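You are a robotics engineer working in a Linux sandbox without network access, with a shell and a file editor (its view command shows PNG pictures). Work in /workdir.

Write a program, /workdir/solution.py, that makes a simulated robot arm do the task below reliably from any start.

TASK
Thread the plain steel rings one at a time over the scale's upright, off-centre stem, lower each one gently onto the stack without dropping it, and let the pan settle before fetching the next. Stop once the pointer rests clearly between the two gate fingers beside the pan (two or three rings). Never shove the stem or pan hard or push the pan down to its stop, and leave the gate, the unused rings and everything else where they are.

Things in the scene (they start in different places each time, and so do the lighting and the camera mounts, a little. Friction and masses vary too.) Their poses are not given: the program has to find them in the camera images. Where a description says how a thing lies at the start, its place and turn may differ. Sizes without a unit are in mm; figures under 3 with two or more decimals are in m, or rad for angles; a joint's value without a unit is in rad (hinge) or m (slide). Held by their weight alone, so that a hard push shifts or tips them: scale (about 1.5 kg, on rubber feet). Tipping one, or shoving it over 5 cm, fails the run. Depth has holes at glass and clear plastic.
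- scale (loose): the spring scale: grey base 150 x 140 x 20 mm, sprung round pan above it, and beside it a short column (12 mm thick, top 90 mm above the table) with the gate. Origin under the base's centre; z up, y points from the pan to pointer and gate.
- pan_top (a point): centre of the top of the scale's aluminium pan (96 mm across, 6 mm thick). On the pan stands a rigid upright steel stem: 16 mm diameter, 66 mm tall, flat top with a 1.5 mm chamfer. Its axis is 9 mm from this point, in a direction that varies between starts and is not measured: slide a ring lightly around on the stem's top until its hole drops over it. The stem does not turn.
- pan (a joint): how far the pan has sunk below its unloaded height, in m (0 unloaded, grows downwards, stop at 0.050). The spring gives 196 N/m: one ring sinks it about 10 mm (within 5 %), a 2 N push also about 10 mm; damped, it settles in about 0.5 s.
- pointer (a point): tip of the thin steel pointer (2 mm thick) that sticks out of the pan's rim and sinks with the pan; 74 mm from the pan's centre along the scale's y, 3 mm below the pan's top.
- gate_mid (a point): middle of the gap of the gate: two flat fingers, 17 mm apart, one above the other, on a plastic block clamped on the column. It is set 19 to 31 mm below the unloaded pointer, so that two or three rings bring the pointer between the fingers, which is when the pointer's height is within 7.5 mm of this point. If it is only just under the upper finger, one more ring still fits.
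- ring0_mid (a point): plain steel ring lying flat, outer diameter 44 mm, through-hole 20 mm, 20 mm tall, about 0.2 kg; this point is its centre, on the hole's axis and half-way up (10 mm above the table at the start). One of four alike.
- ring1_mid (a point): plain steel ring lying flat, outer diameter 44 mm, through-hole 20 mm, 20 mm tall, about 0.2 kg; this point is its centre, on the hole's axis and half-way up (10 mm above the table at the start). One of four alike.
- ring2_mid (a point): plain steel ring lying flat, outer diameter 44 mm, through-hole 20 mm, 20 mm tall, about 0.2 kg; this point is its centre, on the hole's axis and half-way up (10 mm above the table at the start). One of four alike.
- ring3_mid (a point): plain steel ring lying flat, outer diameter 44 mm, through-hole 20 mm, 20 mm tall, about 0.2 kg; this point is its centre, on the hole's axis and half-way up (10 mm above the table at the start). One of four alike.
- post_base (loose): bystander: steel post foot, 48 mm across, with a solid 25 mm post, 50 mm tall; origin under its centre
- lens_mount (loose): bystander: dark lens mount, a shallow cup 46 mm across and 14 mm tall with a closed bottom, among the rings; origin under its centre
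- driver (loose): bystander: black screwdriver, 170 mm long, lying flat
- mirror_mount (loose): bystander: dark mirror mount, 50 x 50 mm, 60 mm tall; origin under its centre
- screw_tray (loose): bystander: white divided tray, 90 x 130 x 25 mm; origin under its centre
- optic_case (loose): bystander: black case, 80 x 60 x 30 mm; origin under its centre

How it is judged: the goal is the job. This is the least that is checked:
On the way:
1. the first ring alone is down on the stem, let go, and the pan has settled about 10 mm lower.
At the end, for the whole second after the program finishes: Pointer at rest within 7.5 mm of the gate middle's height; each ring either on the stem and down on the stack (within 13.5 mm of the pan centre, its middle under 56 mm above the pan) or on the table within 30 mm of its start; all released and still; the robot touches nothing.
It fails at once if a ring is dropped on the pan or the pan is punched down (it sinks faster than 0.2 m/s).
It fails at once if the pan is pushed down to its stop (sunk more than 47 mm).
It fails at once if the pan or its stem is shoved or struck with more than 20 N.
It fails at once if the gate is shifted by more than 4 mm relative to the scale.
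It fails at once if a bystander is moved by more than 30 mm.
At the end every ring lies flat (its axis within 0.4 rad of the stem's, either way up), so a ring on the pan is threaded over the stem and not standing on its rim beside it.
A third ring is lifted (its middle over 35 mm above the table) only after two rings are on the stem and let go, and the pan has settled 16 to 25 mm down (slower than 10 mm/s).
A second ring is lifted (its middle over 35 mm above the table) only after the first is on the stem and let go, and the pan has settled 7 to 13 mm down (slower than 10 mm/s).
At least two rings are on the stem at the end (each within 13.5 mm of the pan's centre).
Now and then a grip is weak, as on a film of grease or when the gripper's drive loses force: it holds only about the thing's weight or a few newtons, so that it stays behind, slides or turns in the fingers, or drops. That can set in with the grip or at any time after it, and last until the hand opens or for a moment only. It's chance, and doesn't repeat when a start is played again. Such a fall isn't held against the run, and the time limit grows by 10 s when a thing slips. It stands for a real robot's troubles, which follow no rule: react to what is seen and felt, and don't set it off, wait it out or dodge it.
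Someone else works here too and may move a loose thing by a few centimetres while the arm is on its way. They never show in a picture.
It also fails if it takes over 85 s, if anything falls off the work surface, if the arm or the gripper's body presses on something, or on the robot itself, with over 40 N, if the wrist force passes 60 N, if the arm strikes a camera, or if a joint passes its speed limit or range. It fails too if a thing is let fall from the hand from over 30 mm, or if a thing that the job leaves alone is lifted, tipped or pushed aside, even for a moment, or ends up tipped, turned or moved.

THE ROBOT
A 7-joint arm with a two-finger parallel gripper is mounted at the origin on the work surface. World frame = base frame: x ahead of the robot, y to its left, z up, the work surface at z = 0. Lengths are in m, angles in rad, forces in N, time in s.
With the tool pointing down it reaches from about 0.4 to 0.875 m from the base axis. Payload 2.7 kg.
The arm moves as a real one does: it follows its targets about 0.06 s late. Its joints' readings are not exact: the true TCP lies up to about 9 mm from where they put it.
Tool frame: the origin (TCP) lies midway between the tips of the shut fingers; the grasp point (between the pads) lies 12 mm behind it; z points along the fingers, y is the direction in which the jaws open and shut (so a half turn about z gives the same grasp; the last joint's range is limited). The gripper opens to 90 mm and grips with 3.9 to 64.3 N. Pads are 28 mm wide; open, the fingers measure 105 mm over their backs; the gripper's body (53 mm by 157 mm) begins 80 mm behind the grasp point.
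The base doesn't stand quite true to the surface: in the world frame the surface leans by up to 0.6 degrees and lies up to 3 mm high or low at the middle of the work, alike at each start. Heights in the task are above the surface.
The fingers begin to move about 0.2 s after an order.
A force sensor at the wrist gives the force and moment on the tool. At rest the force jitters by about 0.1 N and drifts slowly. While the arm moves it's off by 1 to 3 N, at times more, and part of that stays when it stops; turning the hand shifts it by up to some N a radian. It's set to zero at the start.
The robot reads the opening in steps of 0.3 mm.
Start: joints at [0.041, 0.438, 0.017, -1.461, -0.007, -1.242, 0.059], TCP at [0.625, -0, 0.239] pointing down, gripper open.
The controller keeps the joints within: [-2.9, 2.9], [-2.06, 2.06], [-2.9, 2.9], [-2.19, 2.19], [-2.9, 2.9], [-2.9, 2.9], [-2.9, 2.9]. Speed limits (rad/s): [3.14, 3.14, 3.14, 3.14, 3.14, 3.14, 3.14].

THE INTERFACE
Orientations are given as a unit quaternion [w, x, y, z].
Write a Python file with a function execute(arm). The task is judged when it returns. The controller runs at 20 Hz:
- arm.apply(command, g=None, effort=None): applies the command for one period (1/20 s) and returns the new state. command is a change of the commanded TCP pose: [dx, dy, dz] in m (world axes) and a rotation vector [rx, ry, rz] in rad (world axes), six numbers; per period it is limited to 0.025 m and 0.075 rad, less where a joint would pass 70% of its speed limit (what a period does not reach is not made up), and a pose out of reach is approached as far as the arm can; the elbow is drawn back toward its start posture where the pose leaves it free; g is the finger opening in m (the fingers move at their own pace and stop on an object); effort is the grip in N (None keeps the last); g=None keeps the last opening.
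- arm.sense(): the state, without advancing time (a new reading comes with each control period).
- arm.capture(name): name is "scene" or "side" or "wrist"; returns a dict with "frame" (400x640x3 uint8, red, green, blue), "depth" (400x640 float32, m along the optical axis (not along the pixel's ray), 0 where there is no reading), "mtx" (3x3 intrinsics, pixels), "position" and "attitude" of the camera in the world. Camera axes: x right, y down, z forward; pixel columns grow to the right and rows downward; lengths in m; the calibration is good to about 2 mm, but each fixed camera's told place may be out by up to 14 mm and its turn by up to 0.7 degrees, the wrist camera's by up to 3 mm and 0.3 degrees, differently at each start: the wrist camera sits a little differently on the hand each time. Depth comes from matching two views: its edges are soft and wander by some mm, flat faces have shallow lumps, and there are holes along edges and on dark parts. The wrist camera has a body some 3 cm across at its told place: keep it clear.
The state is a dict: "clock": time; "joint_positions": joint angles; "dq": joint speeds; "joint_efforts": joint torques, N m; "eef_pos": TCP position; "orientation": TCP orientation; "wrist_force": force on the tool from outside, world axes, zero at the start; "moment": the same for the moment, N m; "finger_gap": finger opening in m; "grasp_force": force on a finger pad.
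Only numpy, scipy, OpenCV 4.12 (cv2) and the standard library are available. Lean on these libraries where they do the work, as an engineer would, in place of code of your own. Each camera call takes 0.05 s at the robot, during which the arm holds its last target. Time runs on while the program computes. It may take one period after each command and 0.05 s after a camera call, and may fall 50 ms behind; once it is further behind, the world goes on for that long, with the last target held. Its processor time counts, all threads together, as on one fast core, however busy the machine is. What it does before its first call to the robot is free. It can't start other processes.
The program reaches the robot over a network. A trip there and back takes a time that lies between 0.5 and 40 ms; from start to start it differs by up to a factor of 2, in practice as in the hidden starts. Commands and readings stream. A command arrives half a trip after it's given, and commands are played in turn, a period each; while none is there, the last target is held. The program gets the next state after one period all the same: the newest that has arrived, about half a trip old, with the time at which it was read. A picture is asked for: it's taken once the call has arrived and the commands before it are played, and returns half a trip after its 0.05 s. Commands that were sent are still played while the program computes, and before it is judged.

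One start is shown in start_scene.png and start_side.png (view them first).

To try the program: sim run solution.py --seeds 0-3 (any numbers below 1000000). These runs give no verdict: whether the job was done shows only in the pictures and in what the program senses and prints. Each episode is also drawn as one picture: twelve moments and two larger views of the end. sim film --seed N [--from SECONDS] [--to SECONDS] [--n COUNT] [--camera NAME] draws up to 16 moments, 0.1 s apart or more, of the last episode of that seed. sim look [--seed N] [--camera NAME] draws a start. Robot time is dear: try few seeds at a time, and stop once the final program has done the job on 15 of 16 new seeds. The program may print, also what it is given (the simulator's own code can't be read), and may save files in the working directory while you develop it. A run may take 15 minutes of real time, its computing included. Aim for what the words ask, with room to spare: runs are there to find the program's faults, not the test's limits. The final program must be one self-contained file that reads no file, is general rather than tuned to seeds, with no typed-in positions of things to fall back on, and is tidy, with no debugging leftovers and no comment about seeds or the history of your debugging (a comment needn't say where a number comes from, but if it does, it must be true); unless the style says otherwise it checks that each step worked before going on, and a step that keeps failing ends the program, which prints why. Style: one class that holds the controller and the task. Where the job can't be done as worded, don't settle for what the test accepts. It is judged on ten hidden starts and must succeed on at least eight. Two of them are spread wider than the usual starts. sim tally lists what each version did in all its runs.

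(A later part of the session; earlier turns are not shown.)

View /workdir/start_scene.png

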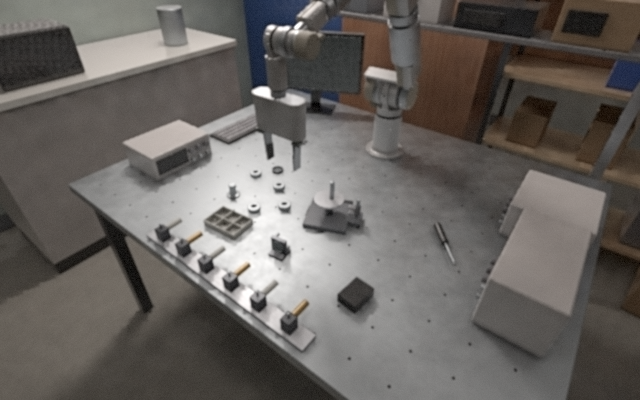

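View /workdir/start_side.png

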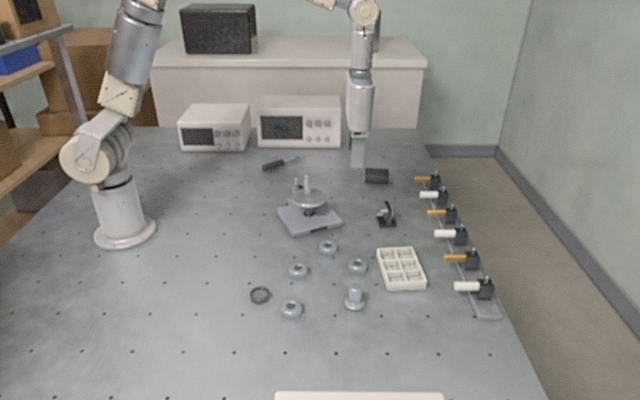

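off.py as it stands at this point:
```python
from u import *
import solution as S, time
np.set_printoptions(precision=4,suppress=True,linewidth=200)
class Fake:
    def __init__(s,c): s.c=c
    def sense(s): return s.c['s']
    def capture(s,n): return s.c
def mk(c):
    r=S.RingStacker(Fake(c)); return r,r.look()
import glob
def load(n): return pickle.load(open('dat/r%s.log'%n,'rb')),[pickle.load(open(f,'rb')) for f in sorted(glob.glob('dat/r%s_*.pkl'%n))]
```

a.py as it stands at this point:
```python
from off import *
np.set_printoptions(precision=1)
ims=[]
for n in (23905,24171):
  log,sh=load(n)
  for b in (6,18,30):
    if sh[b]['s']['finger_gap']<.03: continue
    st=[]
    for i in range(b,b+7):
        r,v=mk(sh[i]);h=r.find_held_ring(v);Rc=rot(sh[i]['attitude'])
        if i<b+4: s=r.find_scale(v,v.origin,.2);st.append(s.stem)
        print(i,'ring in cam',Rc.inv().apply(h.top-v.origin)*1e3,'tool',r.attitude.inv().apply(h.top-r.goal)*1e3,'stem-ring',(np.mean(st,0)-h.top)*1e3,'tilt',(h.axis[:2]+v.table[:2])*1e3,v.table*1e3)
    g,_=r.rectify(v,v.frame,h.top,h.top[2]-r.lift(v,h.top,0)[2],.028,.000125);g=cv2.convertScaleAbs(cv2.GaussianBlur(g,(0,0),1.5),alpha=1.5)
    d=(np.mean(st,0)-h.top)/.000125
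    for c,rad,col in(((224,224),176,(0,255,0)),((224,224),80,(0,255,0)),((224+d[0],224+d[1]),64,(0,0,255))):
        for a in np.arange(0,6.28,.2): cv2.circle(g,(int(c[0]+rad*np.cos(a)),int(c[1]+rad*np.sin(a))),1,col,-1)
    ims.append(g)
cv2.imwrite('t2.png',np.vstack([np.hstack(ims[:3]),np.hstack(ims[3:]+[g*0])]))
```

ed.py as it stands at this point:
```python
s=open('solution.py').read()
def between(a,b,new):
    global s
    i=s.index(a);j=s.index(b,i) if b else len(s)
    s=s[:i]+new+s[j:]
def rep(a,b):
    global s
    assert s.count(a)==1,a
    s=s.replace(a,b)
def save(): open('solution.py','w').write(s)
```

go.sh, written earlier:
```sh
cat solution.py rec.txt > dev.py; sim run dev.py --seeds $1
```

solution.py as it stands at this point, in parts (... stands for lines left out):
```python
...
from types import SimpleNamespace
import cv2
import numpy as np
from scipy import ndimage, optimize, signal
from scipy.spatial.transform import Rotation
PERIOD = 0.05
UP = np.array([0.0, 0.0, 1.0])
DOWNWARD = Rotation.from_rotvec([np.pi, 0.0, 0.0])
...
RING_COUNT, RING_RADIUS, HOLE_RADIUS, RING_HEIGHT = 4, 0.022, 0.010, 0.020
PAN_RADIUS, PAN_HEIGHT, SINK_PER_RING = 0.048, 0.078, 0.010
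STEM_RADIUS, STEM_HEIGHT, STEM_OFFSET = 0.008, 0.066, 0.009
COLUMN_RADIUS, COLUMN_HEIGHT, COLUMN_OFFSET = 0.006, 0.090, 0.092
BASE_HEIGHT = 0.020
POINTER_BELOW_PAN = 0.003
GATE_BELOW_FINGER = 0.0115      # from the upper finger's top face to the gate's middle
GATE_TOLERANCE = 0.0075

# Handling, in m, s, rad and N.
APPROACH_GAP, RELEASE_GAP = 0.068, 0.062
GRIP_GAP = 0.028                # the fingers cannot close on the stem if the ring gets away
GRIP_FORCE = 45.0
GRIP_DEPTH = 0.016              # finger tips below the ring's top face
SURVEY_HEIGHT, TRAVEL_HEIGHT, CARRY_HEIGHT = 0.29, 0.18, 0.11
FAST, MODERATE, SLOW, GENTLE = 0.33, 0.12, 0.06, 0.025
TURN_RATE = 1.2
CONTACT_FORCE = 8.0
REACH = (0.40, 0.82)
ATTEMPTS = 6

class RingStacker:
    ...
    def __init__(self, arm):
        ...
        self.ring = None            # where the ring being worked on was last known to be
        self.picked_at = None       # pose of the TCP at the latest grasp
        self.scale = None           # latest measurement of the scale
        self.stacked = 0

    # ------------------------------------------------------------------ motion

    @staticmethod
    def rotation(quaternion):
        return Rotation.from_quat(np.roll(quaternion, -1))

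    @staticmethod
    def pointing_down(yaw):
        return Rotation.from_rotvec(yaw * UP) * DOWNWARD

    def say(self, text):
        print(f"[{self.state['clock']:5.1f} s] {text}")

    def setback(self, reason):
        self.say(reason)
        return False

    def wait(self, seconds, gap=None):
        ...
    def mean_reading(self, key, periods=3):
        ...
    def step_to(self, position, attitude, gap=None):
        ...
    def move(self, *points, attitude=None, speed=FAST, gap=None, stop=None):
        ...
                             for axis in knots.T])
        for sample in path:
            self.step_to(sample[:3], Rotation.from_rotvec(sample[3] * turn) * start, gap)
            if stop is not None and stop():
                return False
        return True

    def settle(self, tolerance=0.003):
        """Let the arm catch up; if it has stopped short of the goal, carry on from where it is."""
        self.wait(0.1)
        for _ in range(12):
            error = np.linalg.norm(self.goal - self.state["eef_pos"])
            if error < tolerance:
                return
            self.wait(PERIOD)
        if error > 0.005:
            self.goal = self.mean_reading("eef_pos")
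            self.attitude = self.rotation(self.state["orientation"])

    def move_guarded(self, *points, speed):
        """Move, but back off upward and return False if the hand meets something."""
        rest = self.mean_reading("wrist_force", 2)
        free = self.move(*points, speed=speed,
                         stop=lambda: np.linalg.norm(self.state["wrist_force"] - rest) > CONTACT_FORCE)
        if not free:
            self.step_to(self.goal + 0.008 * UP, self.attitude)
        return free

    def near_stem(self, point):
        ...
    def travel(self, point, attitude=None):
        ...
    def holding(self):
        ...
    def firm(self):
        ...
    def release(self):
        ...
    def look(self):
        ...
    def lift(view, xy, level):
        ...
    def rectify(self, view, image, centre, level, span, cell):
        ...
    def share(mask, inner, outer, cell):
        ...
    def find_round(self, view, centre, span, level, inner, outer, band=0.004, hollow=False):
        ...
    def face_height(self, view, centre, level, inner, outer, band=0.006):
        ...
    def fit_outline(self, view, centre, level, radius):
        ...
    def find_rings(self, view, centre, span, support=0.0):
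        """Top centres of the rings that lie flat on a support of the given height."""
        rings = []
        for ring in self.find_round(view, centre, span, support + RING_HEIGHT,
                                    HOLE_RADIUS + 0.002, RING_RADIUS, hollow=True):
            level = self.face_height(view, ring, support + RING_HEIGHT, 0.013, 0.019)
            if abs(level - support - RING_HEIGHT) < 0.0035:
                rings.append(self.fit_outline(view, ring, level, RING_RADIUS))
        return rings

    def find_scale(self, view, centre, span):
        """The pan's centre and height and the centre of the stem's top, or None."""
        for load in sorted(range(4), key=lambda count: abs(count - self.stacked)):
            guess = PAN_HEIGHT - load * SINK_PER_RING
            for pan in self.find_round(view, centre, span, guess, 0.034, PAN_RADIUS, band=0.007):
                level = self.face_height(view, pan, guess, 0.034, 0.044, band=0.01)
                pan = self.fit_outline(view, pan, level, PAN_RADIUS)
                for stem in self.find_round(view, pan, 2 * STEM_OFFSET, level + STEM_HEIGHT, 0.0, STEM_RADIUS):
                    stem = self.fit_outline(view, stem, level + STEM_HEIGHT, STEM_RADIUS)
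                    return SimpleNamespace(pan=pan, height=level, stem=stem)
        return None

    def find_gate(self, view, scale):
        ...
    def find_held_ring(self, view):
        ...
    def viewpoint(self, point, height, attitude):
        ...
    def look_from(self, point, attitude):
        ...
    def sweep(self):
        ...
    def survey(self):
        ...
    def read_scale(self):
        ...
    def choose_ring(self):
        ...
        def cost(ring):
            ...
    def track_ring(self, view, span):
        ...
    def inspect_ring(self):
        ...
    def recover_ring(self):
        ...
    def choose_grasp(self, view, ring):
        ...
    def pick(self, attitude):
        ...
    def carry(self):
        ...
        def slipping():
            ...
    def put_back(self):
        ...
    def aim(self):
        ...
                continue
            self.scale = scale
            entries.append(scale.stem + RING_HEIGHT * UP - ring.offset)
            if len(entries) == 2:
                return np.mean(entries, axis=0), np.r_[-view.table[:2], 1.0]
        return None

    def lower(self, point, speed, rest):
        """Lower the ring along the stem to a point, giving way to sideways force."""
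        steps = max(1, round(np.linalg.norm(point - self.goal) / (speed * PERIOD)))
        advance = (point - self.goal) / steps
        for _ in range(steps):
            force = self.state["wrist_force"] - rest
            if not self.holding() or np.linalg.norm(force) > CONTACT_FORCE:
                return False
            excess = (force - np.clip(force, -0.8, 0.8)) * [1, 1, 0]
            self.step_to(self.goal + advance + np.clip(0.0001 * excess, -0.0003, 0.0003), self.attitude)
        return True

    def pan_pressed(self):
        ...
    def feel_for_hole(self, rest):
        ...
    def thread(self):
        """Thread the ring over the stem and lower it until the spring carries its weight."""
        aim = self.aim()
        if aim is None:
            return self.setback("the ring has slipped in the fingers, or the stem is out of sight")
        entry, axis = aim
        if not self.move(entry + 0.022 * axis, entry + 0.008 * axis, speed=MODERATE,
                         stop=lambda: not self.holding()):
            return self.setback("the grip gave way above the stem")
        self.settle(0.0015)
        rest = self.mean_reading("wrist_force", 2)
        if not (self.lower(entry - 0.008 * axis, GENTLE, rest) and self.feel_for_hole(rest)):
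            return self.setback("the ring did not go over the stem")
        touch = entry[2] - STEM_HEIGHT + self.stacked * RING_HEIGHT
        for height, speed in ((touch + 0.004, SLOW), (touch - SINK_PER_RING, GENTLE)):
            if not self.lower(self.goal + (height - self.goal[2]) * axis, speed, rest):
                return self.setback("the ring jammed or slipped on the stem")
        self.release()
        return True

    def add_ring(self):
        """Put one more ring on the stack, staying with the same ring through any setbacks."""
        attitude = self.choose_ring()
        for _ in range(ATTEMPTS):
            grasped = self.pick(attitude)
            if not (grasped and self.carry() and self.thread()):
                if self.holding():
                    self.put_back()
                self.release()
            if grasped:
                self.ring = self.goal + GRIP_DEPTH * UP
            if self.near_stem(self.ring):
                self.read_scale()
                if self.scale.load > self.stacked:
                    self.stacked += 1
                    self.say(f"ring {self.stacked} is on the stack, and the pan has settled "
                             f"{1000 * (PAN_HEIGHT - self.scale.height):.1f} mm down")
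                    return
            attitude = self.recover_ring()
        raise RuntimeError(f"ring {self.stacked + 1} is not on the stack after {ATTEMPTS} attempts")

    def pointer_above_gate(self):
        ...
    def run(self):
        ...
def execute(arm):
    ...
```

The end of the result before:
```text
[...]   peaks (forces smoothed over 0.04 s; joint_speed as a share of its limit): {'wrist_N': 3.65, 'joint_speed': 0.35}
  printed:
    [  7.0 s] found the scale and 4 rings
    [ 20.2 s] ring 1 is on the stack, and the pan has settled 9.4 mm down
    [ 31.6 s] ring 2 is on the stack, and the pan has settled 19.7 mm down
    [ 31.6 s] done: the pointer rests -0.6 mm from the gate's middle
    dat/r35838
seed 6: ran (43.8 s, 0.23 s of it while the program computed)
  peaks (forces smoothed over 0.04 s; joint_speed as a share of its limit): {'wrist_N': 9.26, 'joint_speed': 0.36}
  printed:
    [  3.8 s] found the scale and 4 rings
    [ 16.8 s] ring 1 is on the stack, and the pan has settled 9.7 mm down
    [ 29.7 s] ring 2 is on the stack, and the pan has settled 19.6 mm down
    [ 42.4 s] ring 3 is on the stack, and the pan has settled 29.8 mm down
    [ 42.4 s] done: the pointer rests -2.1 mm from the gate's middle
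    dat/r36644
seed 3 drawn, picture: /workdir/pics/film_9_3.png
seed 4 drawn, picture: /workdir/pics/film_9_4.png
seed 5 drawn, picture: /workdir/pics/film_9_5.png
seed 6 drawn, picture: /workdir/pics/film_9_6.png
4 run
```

```bash
cd /workdir; cat > sv.py <<'E'
from off import *
import sys
k=[]
for n in sys.argv[1:]:
  log,sh=load(n)
  for c in sh:
    if c['s']['eef_pos'][2]<.27: continue
    r,v=mk(c);f=c['frame'][...,::-1].copy()
    for g in r.find_rings(v,v.origin,.42):
        p=v.projection@(g-v.origin);p=(p[:2]/p[2]).astype(int);cv2.circle(f,p,24,(0,0,255));cv2.putText(f,'%.1f'%(1000*(g[2]-r.lift(v,g,0)[2])),p+20,0,.5,(0,255,255));print(n,g)
    k.append(f)
k+=[k[0]*0]*(-len(k)%3)
cv2.imwrite('t2.png',np.vstack([np.hstack(k[i:i+3]) for i in range(0,len(k),3)]))
E
python3 pl.py 36903 18 50; python3 sv.py 36903 35838 36644
```

View /workdir/t2.png

View /workdir/t.png

```text
36903 [ 0.4454 -0.1786  0.0216]
36903 [0.5754 0.0398 0.0215]
36903 [ 0.5273 -0.2705  0.0235]
36903 [0.5689 0.0442 0.0196]
36903 [ 0.5238 -0.2687  0.0221]
36903 [0.5727 0.0422 0.0217]
36903 [ 0.4429 -0.1763  0.0205]
36903 [ 0.357  -0.3509  0.0192]
36903 [ 0.3571 -0.3461  0.0187]
35838 [ 0.6233 -0.3235  0.0279]
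35838 [ 0.6326 -0.0723  0.0258]
35838 [ 0.624  -0.0662  0.0233]
35838 [ 0.4297 -0.0084  0.0224]
35838 [ 0.6286 -0.0699  0.0254]
35838 [ 0.6348 -0.0782  0.0262]
35838 [ 0.4353 -0.0184  0.0225]
35838 [ 0.3871 -0.1997  0.0241]
36644 [ 0.4436 -0.1708  0.0246]
36644 [ 0.6004 -0.1026  0.0266]
36644 [0.6461 0.0093 0.0259]
36644 [ 0.5176 -0.0343  0.0246]
36644 [ 0.5101 -0.0313  0.022 ]
36644 [0.6393 0.0126 0.0233]
36644 [ 0.5938 -0.0991  0.0227]
```

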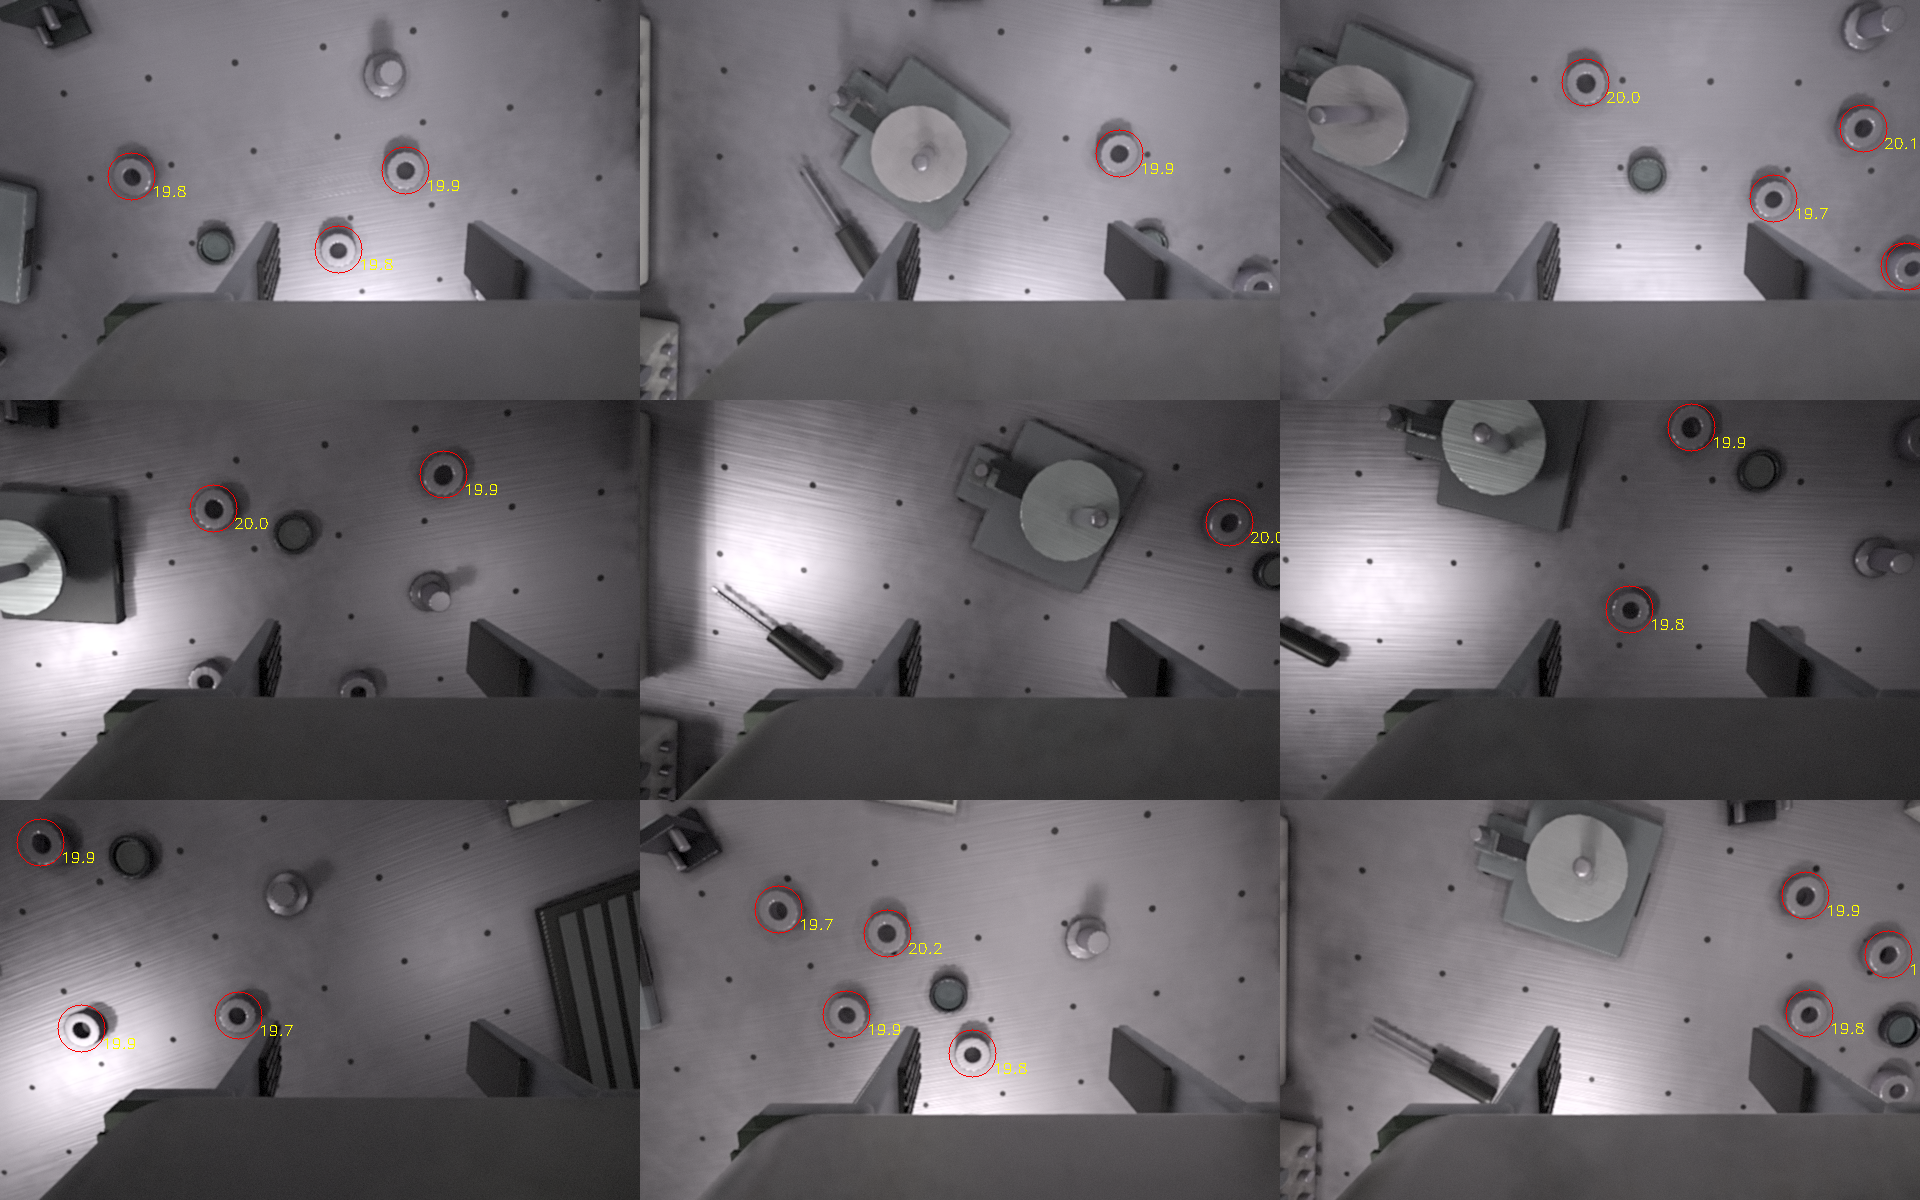

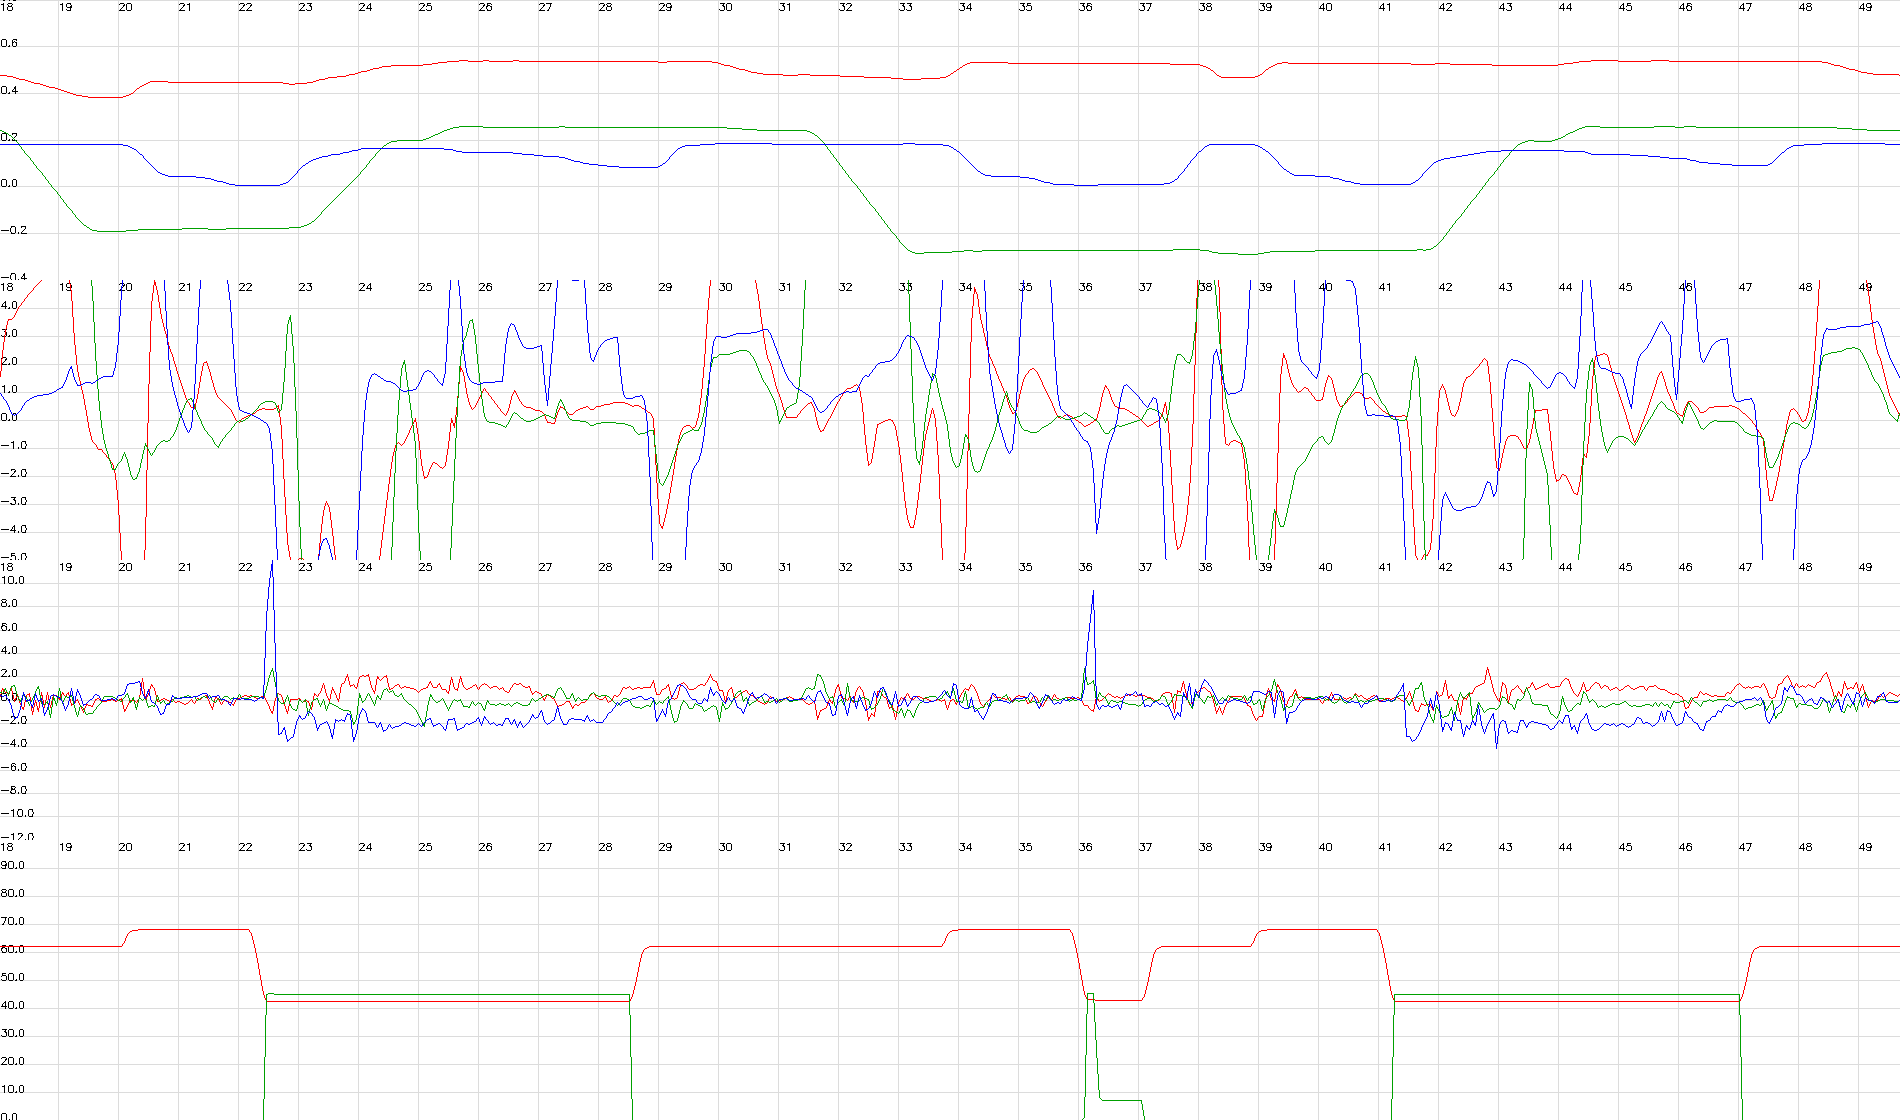

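```bash
cd /workdir; cat > acc.py <<'E'
from off import *
import sys
np.set_printoptions(precision=1)
for n in sys.argv[1:]:
  log,sh=load(n);aim=None;print(n)
  for i,c in enumerate(sh):
    r,v=mk(c)
    if r.holding():
        s=r.find_scale(v,v.origin,.15);h=r.find_held_ring(v)
        if h is None: continue
        if s and np.linalg.norm((s.stem-r.goal)[:2])>.02: aim=s;A=r.attitude;continue
        if aim is None: continue
        p=r.fit_outline(v,aim.pan,aim.height,.048);hh=r.face_height(v,aim.pan,aim.height-.006,.034,.044,.012)
        print('  %.0f'%c['s']['clock'],'ring-stem',A.inv().apply(r.goal+h.offset-aim.stem)*1e3,'pan shift',A.inv().apply(p-aim.pan)*1e3,'sunk %.1f tilt %.3f depth %.1f'%(1e3*(aim.height-hh),h.tilt,h.offset[2]*1e3))
    elif aim:
        s=r.find_scale(v,v.origin,.15)
        if s:
            k=round((.0785-s.height)/.01);g=r.fit_outline(v,s.stem,s.height+.02*k,.022);print('       final ecc',A.inv().apply(g-s.stem)[:2]*1e3,'pan',s.pan*1e3,'gate',r.find_gate(v,s))
        aim=None
E
python3 acc.py 36289 36903 35838 36644
```

```text
36289
  13 ring-stem [ -0.6   0.6 -12.5] pan shift [-0.2 -1.3  0.4] sunk 0.6 tilt 0.009 depth 15.9
       final ecc [-0.4  1.9] pan [471.1 181.   71. ] gate 0.05327020680904389
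  26 ring-stem [ -0.4   0.7 -12.5] pan shift [-0.2 -1.5  0.5] sunk 0.2 tilt 0.035 depth 12.1
       final ecc [-0.1  2.4] pan [471.  181.   61.2] gate 0.05054824522137642
36903
  13 ring-stem [ -0.1   0.3 -12.6] pan shift [-0.5 -1.1  0.4] sunk -0.1 tilt 0.014 depth 15.6
       final ecc [0.3 2.5] pan [533.5 263.5  67.5] gate 0.05006457588076592
  27 ring-stem [ -0.5   0.6 -12.4] pan shift [-0.1 -1.4  0.4] sunk 1.2 tilt 0.011 depth 16.0
       final ecc [-0.4  2. ] pan [533.6 263.6  57.2] gate 0.047717125177383427
  46 ring-stem [ -0.2   0.5 -12.4] pan shift [ 0.3 -1.3  0.4] sunk 1.6 tilt 0.010 depth 15.9
       final ecc [-0.3  2.3] pan [533.8 263.4  46.9] gate 0.047555723249912266
35838
  16 ring-stem [ -0.8   1.  -12.6] pan shift [ 0.  -0.   0.5] sunk 5.1 tilt 0.009 depth 15.6
  16 ring-stem [ -1.4  -0.2 -11.8] pan shift [ 0.  -2.   0.6] sunk 1.7 tilt 0.009 depth 15.5
       final ecc [-0.9  2.1] pan [604.1 125.5  71.5] gate 0.05584059751033783
  28 ring-stem [  0.3   0.5 -12.4] pan shift [-0.  -2.   0.7] sunk 1.6 tilt 0.011 depth 15.2
       final ecc [0.8 2.1] pan [604.1 125.5  61.3] gate 0.05602811372280121
36644
  12 ring-stem [ -0.5   0.6 -12.4] pan shift [-0.7 -1.4  0.3] sunk 0.5 tilt 0.012 depth 15.8
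       final ecc [-0.1  2.2] pan [616.5 259.5  71.5] gate 0.05280076807737351
  26 ring-stem [ -0.2   0.4 -12.2] pan shift [-0.6 -1.2  0.3] sunk 0.4 tilt 0.012 depth 16.1
       final ecc [0.2 2.3] pan [616.7 259.6  61.5] gate 0.047299181133508686
  39 ring-stem [ -0.3   0.4 -12.2] pan shift [-0.5 -1.4  0.4] sunk 0.6 tilt 0.008 depth 16.6
       final ecc [0.1 2.8] pan [617.  259.5  51.4] gate 0.04730982801318169
```

```bash
cd /workdir; cat > a.py <<'E'
from off import *
import sys
ims=[]
def dots(g,c,rad,col,st=.2):
    for a in np.arange(0,6.28,st): cv2.circle(g,(int(c[0]+rad*np.cos(a)),int(c[1]+rad*np.sin(a))),1,col,-1)
for n in sys.argv[1:]:
  log,sh=load(n);k=0
  for i,c in enumerate(sh):
    r,v=mk(c)
    if not r.holding(): continue
    s=r.find_scale(v,v.origin,.15);h=r.find_held_ring(v)
    def add(p,rad,cell):
        g,_=r.rectify(v,c['frame'],p,p[2]-r.lift(v,p,0)[2],224*cell,cell);g=cv2.convertScaleAbs(cv2.GaussianBlur(g,(0,0),.00018/cell),alpha=1.6)
        for q in rad:dots(g,(224,224),q/cell,(0,255,0))
        ims.append(g)
    k+=1
    if k==2: aim=s;add(r.goal+h.offset,(.022,.01),.000125);add(s.stem,(.008,),.0000625);add(s.pan,(.048,),.00025)
    if k==3: add(r.fit_outline(v,aim.pan,aim.height,.048),(.048,),.00025);break
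cv2.imwrite('t2.png',np.vstack([np.hstack(ims[i:i+4]) for i in range(0,len(ims),4)]))
E
python3 a.py 36289 36903 36644
```

View /workdir/t2.png

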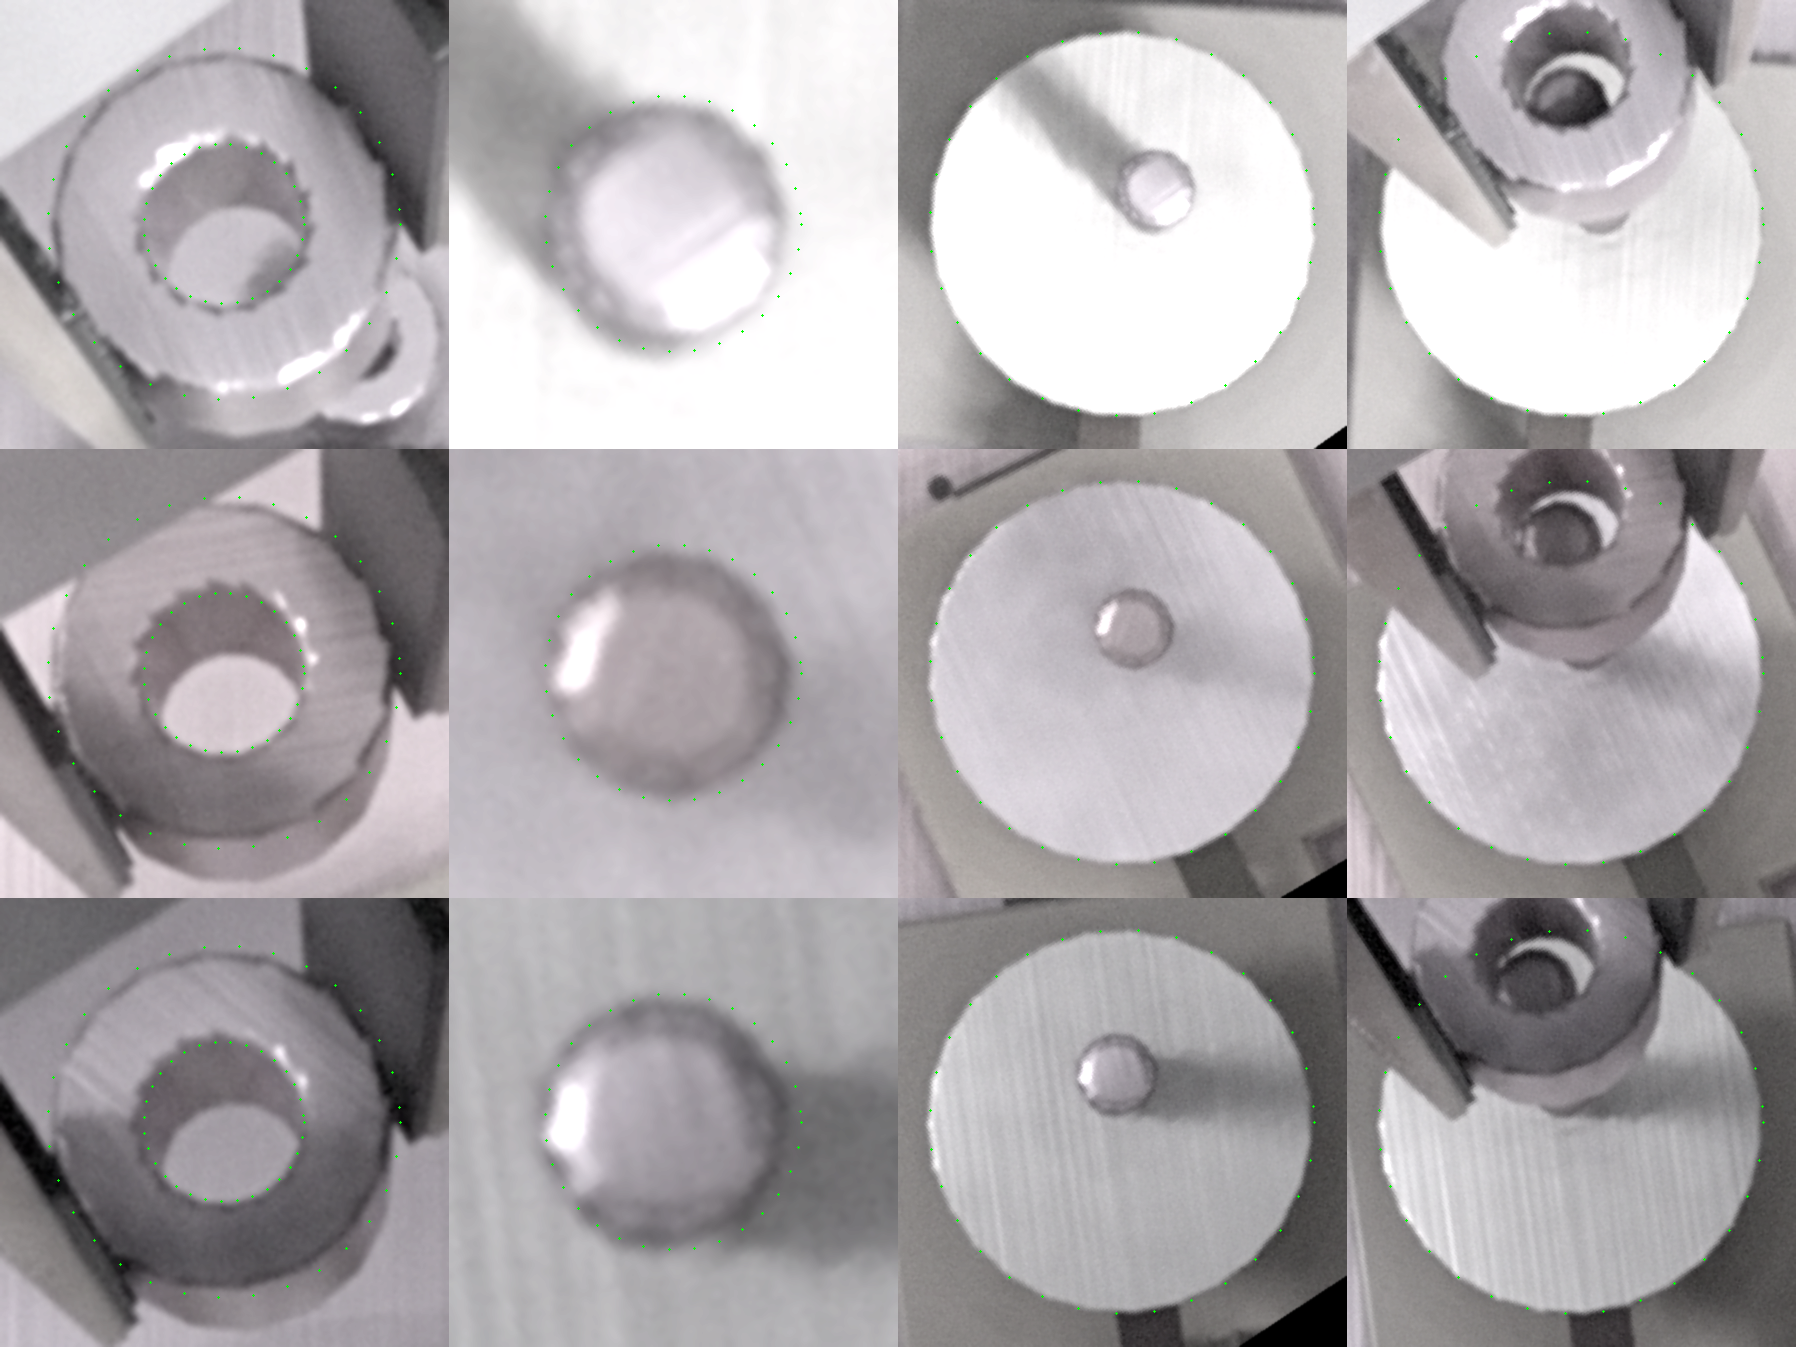

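```bash
cd /workdir; cat > e2.py <<'E'
from ed import *
between("    def settle(","    def move_guarded",'''    def settle(self, tolerance=0.003):
        """Let the arm catch up; if it has stopped short of the goal, carry on from where it is."""
        self.wait(0.1)
        for _ in range(12):
            error = self.goal - self.state["eef_pos"]
            if np.linalg.norm(error[:2]) < tolerance and abs(error[2]) < 0.003:
                return
            self.wait(PERIOD)
        if np.linalg.norm(error) > 0.005:
            self.goal = self.mean_reading("eef_pos")
            self.attitude = self.rotation(self.state["orientation"])

''')
rep('''    def say(self''','''    @staticmethod
    def apart(first, second):
        """Horizontal distance between two points."""
        return np.linalg.norm(first[:2] - second[:2])

    def say(self''')
import re, ed
ed.s=re.sub(r"np\.linalg\.norm\(\(([\w.]+) - ([\w.]+)\)\[:2\]\)",r"self.apart(\1, \2)",ed.s)
ed.s=re.sub(r"np\.linalg\.norm\((ring|rings\[0\]) - (known|self\.ring)\)",r"self.apart(\1, \2)",ed.s)
rep('''            if abs(level - support - RING_HEIGHT) < 0.0035:
''','''            distinct = all(self.apart(ring, other) > RING_RADIUS for other in rings)
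            if distinct and abs(level - support - RING_HEIGHT) < 0.003:
''')
between("    def aim(","    def lower(",'''    def entry_point(self, view):
        """TCP position at which the ring's hole meets the stem's top; None if the ring has slipped."""
        ring = self.find_held_ring(view) if self.holding() else None
        if ring is None or ring.tilt > 0.1 or ring.offset[2] < 0.004:
            return None
        return self.scale.stem + RING_HEIGHT * UP - ring.offset

    def align(self):
        """Centre the ring's hole just above the stem."""
        for _ in range(3):
            self.settle()
            view = self.look()
            scale = self.find_scale(view, self.scale.pan, 0.08)
            if scale:
                break
            self.move(self.goal + self.attitude.apply([-0.02, 0.0, -0.03]), speed=MODERATE)     # a wider view
        else:
            return self.setback("the stem is out of sight")
        self.scale = scale
        entry = self.entry_point(view)
        if entry is None or not self.move(entry + 0.022 * scale.axis, entry + 0.014 * scale.axis,
                                          speed=MODERATE, stop=lambda: not self.holding()):
            return self.setback("the ring has slipped in the fingers")

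        # The ring now hides the stem, but the pan's rim shows how the last move really went.
        self.settle()
        view = self.look()
        shift = self.fit_outline(view, scale.pan, scale.height, PAN_RADIUS) - scale.pan
        scale.pan, scale.stem = scale.pan + shift, scale.stem + shift
        entry = self.entry_point(view)
        if entry is None:
            return self.setback("the ring has slipped in the fingers")
        self.move(entry + 0.006 * scale.axis, speed=SLOW)
        self.settle(0.001)
        return True

''')
between("        aim = self.aim()","        rest = self.mean_reading(\"wrist_force\", 2)\n        if not (self.lower",'''        axis = self.scale.axis
        entry = self.goal - STANDOFF * axis
''')
rep("entry + 0.006 * scale.axis","entry + STANDOFF * scale.axis")
rep("SURVEY_HEIGHT, TRAVEL_HEIGHT, CARRY_HEIGHT =","STANDOFF = 0.006                # of the aligned ring above the stem's top\nSURVEY_HEIGHT, TRAVEL_HEIGHT, CARRY_HEIGHT =")
rep("height=level, stem=stem)","height=level, stem=stem, axis=np.r_[-view.table[:2], 1.0])")
rep("The pan's centre and height and the centre of the stem's top, or None.","The pan's centre and height, and the centre of the stem's top and its axis; or None.")
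rep("self.carry() and self.thread()","self.carry() and self.align() and self.thread()")
save()
E
python3 e2.py; rm dat/r*; sh go.sh 7-12; python3 acc.py $(ls dat/*.log | tr -dc '0-9\n')
```

```text
seed 7: ran (33.89 s, 0.39 s of it while the program computed)
  peaks (forces smoothed over 0.04 s; joint_speed as a share of its limit): {'wrist_N': 7.45, 'joint_speed': 0.36}
  printed:
    [  7.0 s] found the scale and 4 rings
    [ 19.9 s] ring 1 is on the stack, and the pan has settled 9.8 mm down
    [ 32.5 s] ring 2 is on the stack, and the pan has settled 19.3 mm down
    [ 32.5 s] done: the pointer rests +5.0 mm from the gate's middle
    dat/r35934
seed 8: ran (34.12 s, 0.35 s of it while the program computed)
  peaks (forces smoothed over 0.04 s; joint_speed as a share of its limit): {'wrist_N': 7.09, 'joint_speed': 0.39}; upsets: ['ring0 was moved 16 mm at 21.3 s']
  printed:
    [  7.0 s] found the scale and 4 rings
    [ 19.7 s] ring 1 is on the stack, and the pan has settled 9.6 mm down
    [ 32.8 s] ring 2 is on the stack, and the pan has settled 19.6 mm down
    [ 32.8 s] done: the pointer rests +4.1 mm from the gate's middle
    dat/r37069
seed 9: ran (45.96 s, 0.42 s of it while the program computed)
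  peaks (forces smoothed over 0.04 s; joint_speed as a share of its limit): {'wrist_N': 7.86, 'joint_speed': 0.35}; upsets: ['ring0 was moved 22 mm at 8.5 s']
  printed:
    [  7.0 s] found the scale and 4 rings
    [ 19.8 s] ring 1 is on the stack, and the pan has settled 9.0 mm down
    [ 31.7 s] ring 2 is on the stack, and the pan has settled 19.2 mm down
    [ 44.6 s] ring 3 is on the stack, and the pan has settled 29.5 mm down
    [ 44.6 s] done: the pointer rests -4.2 mm from the gate's middle
    dat/r35959
seed 10: ran (42.37 s, 0.26 s of it while the program computed)
  peaks (forces smoothed over 0.04 s; joint_speed as a share of its limit): {'wrist_N': 9.8, 'joint_speed': 0.36}
  printed:
    [  3.8 s] found the scale and 4 rings
    [ 16.3 s] ring 1 is on the stack, and the pan has settled 10.0 mm down
    [ 28.6 s] ring 2 is on the stack, and the pan has settled 20.3 mm down
    [ 41.0 s] ring 3 is on the stack, and the pan has settled 30.6 mm down
    [ 41.0 s] done: the pointer rests -2.8 mm from the gate's middle
    dat/r36048
seed 11: ran (39.28 s, 0.6 s of it while the program computed)
  peaks (forces smoothed over 0.04 s; joint_speed as a share of its limit): {'wrist_N': 7.77, 'joint_speed': 0.38}
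  printed:
    [ 12.5 s] found the scale and 4 rings
    [ 25.5 s] ring 1 is on the stack, and the pan has settled 9.6 mm down
    [ 37.9 s] ring 2 is on the stack, and the pan has settled 20.0 mm down
    [ 37.9 s] done: the pointer rests +0.5 mm from the gate's middle
    dat/r36697
seed 12: ran (48.06 s, 0.22 s of it while the program computed)
  peaks (forces smoothed over 0.04 s; joint_speed as a share of its limit): {'wrist_N': 8.49, 'joint_speed': 0.38}
  printed:
    [  3.8 s] found the scale and 4 rings
    [ 16.1 s] ring 1 is on the stack, and the pan has settled 9.3 mm down
    [ 28.2 s] ring 2 is on the stack, and the pan has settled 19.5 mm down
    [ 32.9 s] the grip gave way
    [ 46.7 s] ring 3 is on the stack, and the pan has settled 29.2 mm down
    [ 46.7 s] done: the pointer rests -4.3 mm from the gate's middle
    dat/r36102
seed 7 drawn, picture: /workdir/pics/film_15_7.png
seed 8 drawn, picture: /workdir/pics/film_15_8.png
seed 9 drawn, picture: /workdir/pics/film_15_9.png
seed 10 drawn, picture: /workdir/pics/film_15_10.png
seed 11 drawn, picture: /workdir/pics/film_15_11.png
seed 12 drawn, picture: /workdir/pics/film_15_12.png
6 run
35934
  14 ring-stem [  0.6   0.4 -35.2] pan shift [ 0.3 -1.2  0.2] sunk -0.0 tilt 0.015 depth 15.9
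  16 ring-stem [ -0.2  -0.3 -12.4] pan shift [-0.3 -1.2  0.2] sunk -0.0 tilt 0.015 depth 16.1
       final ecc [0.6 1.2] pan [593.3 148.1  70.6] gate 0.05320304727554322
  27 ring-stem [ -0.    1.9 -35.3] pan shift [ 0.5 -1.1  0.2] sunk -0.0 tilt 0.011 depth 16.5
  29 ring-stem [  0.2  -0.  -12.4] pan shift [-0.2 -1.1  0.1] sunk -0.0 tilt 0.013 depth 16.6
       final ecc [1.2 1.1] pan [593.3 147.8  60.9] gate 0.05031665137410164
35959
  14 ring-stem [  1.1   0.5 -35.3] pan shift [-1.3 -1.6  0.6] sunk 0.0 tilt 0.009 depth 10.6
  16 ring-stem [ -1.4  -0.8 -12. ] pan shift [-0.9 -1.5  0.5] sunk 0.0 tilt 0.013 depth 10.7
       final ecc [0.3 1.6] pan [641.1 171.9  70.6] gate 0.05458548760414124
  27 ring-stem [  1.8  -0.1 -35.1] pan shift [-1.2 -1.8  0.6] sunk -0.1 tilt 0.007 depth 15.9
  28 ring-stem [ -0.7  -1.7 -11.9] pan shift [-1.2 -1.7  0.5] sunk 0.0 tilt 0.007 depth 15.9
       final ecc [0.7 0.5] pan [641.1 171.8  60.4] gate 0.0497800382077694
  40 ring-stem [ -0.8   1.4 -34.9] pan shift [-1.1 -1.3  0.5] sunk -0.1 tilt 0.011 depth 16.7
  41 ring-stem [ -1.3  -0.1 -11.9] pan shift [-1.  -1.2  0.4] sunk -0.0 tilt 0.009 depth 16.7
       final ecc [-0.3  1.9] pan [641.5 171.8  50.1] gate 0.04976530095934868
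36048
  11 ring-stem [  1.5   0.1 -35.4] pan shift [-0.6 -1.5  0.5] sunk -0.1 tilt 0.010 depth 15.5
  12 ring-stem [ -0.9  -0.2 -12. ] pan shift [-1.  -1.3  0.5] sunk 0.1 tilt 0.012 depth 15.6
       final ecc [0.3 1.5] pan [624.  162.9  69.5] gate 0.052427419483661655
  24 ring-stem [  1.2   0.8 -35.2] pan shift [-0.4 -1.7  0.4] sunk -0.1 tilt 0.011 depth 16.1
  25 ring-stem [  5.6 -11.4 -12.1] pan shift [-1.1 -1.2  0.5] sunk 0.0 tilt 0.009 depth 16.2
       final ecc [-0.2  0.8] pan [624.4 162.8  59.1] gate 0.04738670682907105
  36 ring-stem [  1.6   0.1 -35.4] pan shift [-0.4 -1.7  0.4] sunk 0.1 tilt 0.008 depth 15.7
  37 ring-stem [ -0.7  -0.8 -12.1] pan shift [-0.8 -1.3  0.5] sunk -0.0 tilt 0.007 depth 15.8
       final ecc [0.2 0.9] pan [624.3 163.2  48.9] gate 0.047207848191261295
36102
  11 ring-stem [  3.   -0.6 -35.4] pan shift [-0.3 -1.7  0.5] sunk -0.0 tilt 0.006 depth 15.3
  12 ring-stem [ -0.8  -0.6 -12.1] pan shift [ 0.1 -1.4  0.5] sunk -0.0 tilt 0.006 depth 15.4
       final ecc [-0.4  1.6] pan [594.8 141.5  72.9] gate 0.05326519256830216
  23 ring-stem [  2.3  -0.8 -35. ] pan shift [-0.4 -1.7  0.5] sunk -0.1 tilt 0.006 depth 15.8
  24 ring-stem [ -0.1  -1.5 -12. ] pan shift [-0.4 -1.2  0.5] sunk -0.0 tilt 0.008 depth 15.8
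       final ecc [0.5 0.1] pan [595.2 141.7  62.9] gate 0.050096967279911045
  42 ring-stem [ -0.2   0.3 -31.2] pan shift [-0.3 -1.3  0.4] sunk -0.0 tilt 0.012 depth 12.7
  43 ring-stem [ -0.7  -0.1 -12.2] pan shift [-0.2 -1.4  0.5] sunk -0.0 tilt 0.015 depth 12.9
       final ecc [-0.4  1.4] pan [595.2 141.4  53.1] gate 0.04984631857275963
36697
  20 ring-stem [  2.3   0.3 -35.9] pan shift [-0.2 -1.6  0.3] sunk 0.0 tilt 0.011 depth 16.2
  21 ring-stem [ -0.6  -0.8 -12.3] pan shift [-0.4 -1.5  0.3] sunk 0.0 tilt 0.011 depth 16.3
       final ecc [0.4 2. ] pan [425.7  71.4  68.6] gate 0.054752253949642185
  33 ring-stem [  1.5  -0.1 -35.4] pan shift [-0.4 -1.6  0.3] sunk -0.0 tilt 0.011 depth 16.7
  34 ring-stem [ -0.8  -0.8 -12.3] pan shift [-0.7 -1.5  0.3] sunk 0.0 tilt 0.008 depth 16.9
       final ecc [-0.8  1.3] pan [425.9  71.5  58.3] gate 0.054581210970878605
37069
  14 ring-stem [  2.4  -0.  -35.4] pan shift [-0.4 -2.   0.3] sunk -0.0 tilt 0.012 depth 15.5
  15 ring-stem [ -1.   -1.  -12.3] pan shift [-0.4 -1.9  0.3] sunk 0.1 tilt 0.012 depth 15.7
       final ecc [-0.2  1.5] pan [479.7 189.6  70.2] gate 0.05353926217556
  28 ring-stem [ -0.2   0.7 -35.2] pan shift [-0.2 -2.1  0.3] sunk -0.0 tilt 0.012 depth 16.7
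  29 ring-stem [ -0.6  -1.3 -12.2] pan shift [-0.4 -1.7  0.4] sunk 0.0 tilt 0.009 depth 16.9
       final ecc [-0.1  1.9] pan [480.  189.4  60.1] gate 0.0513013089299202
```

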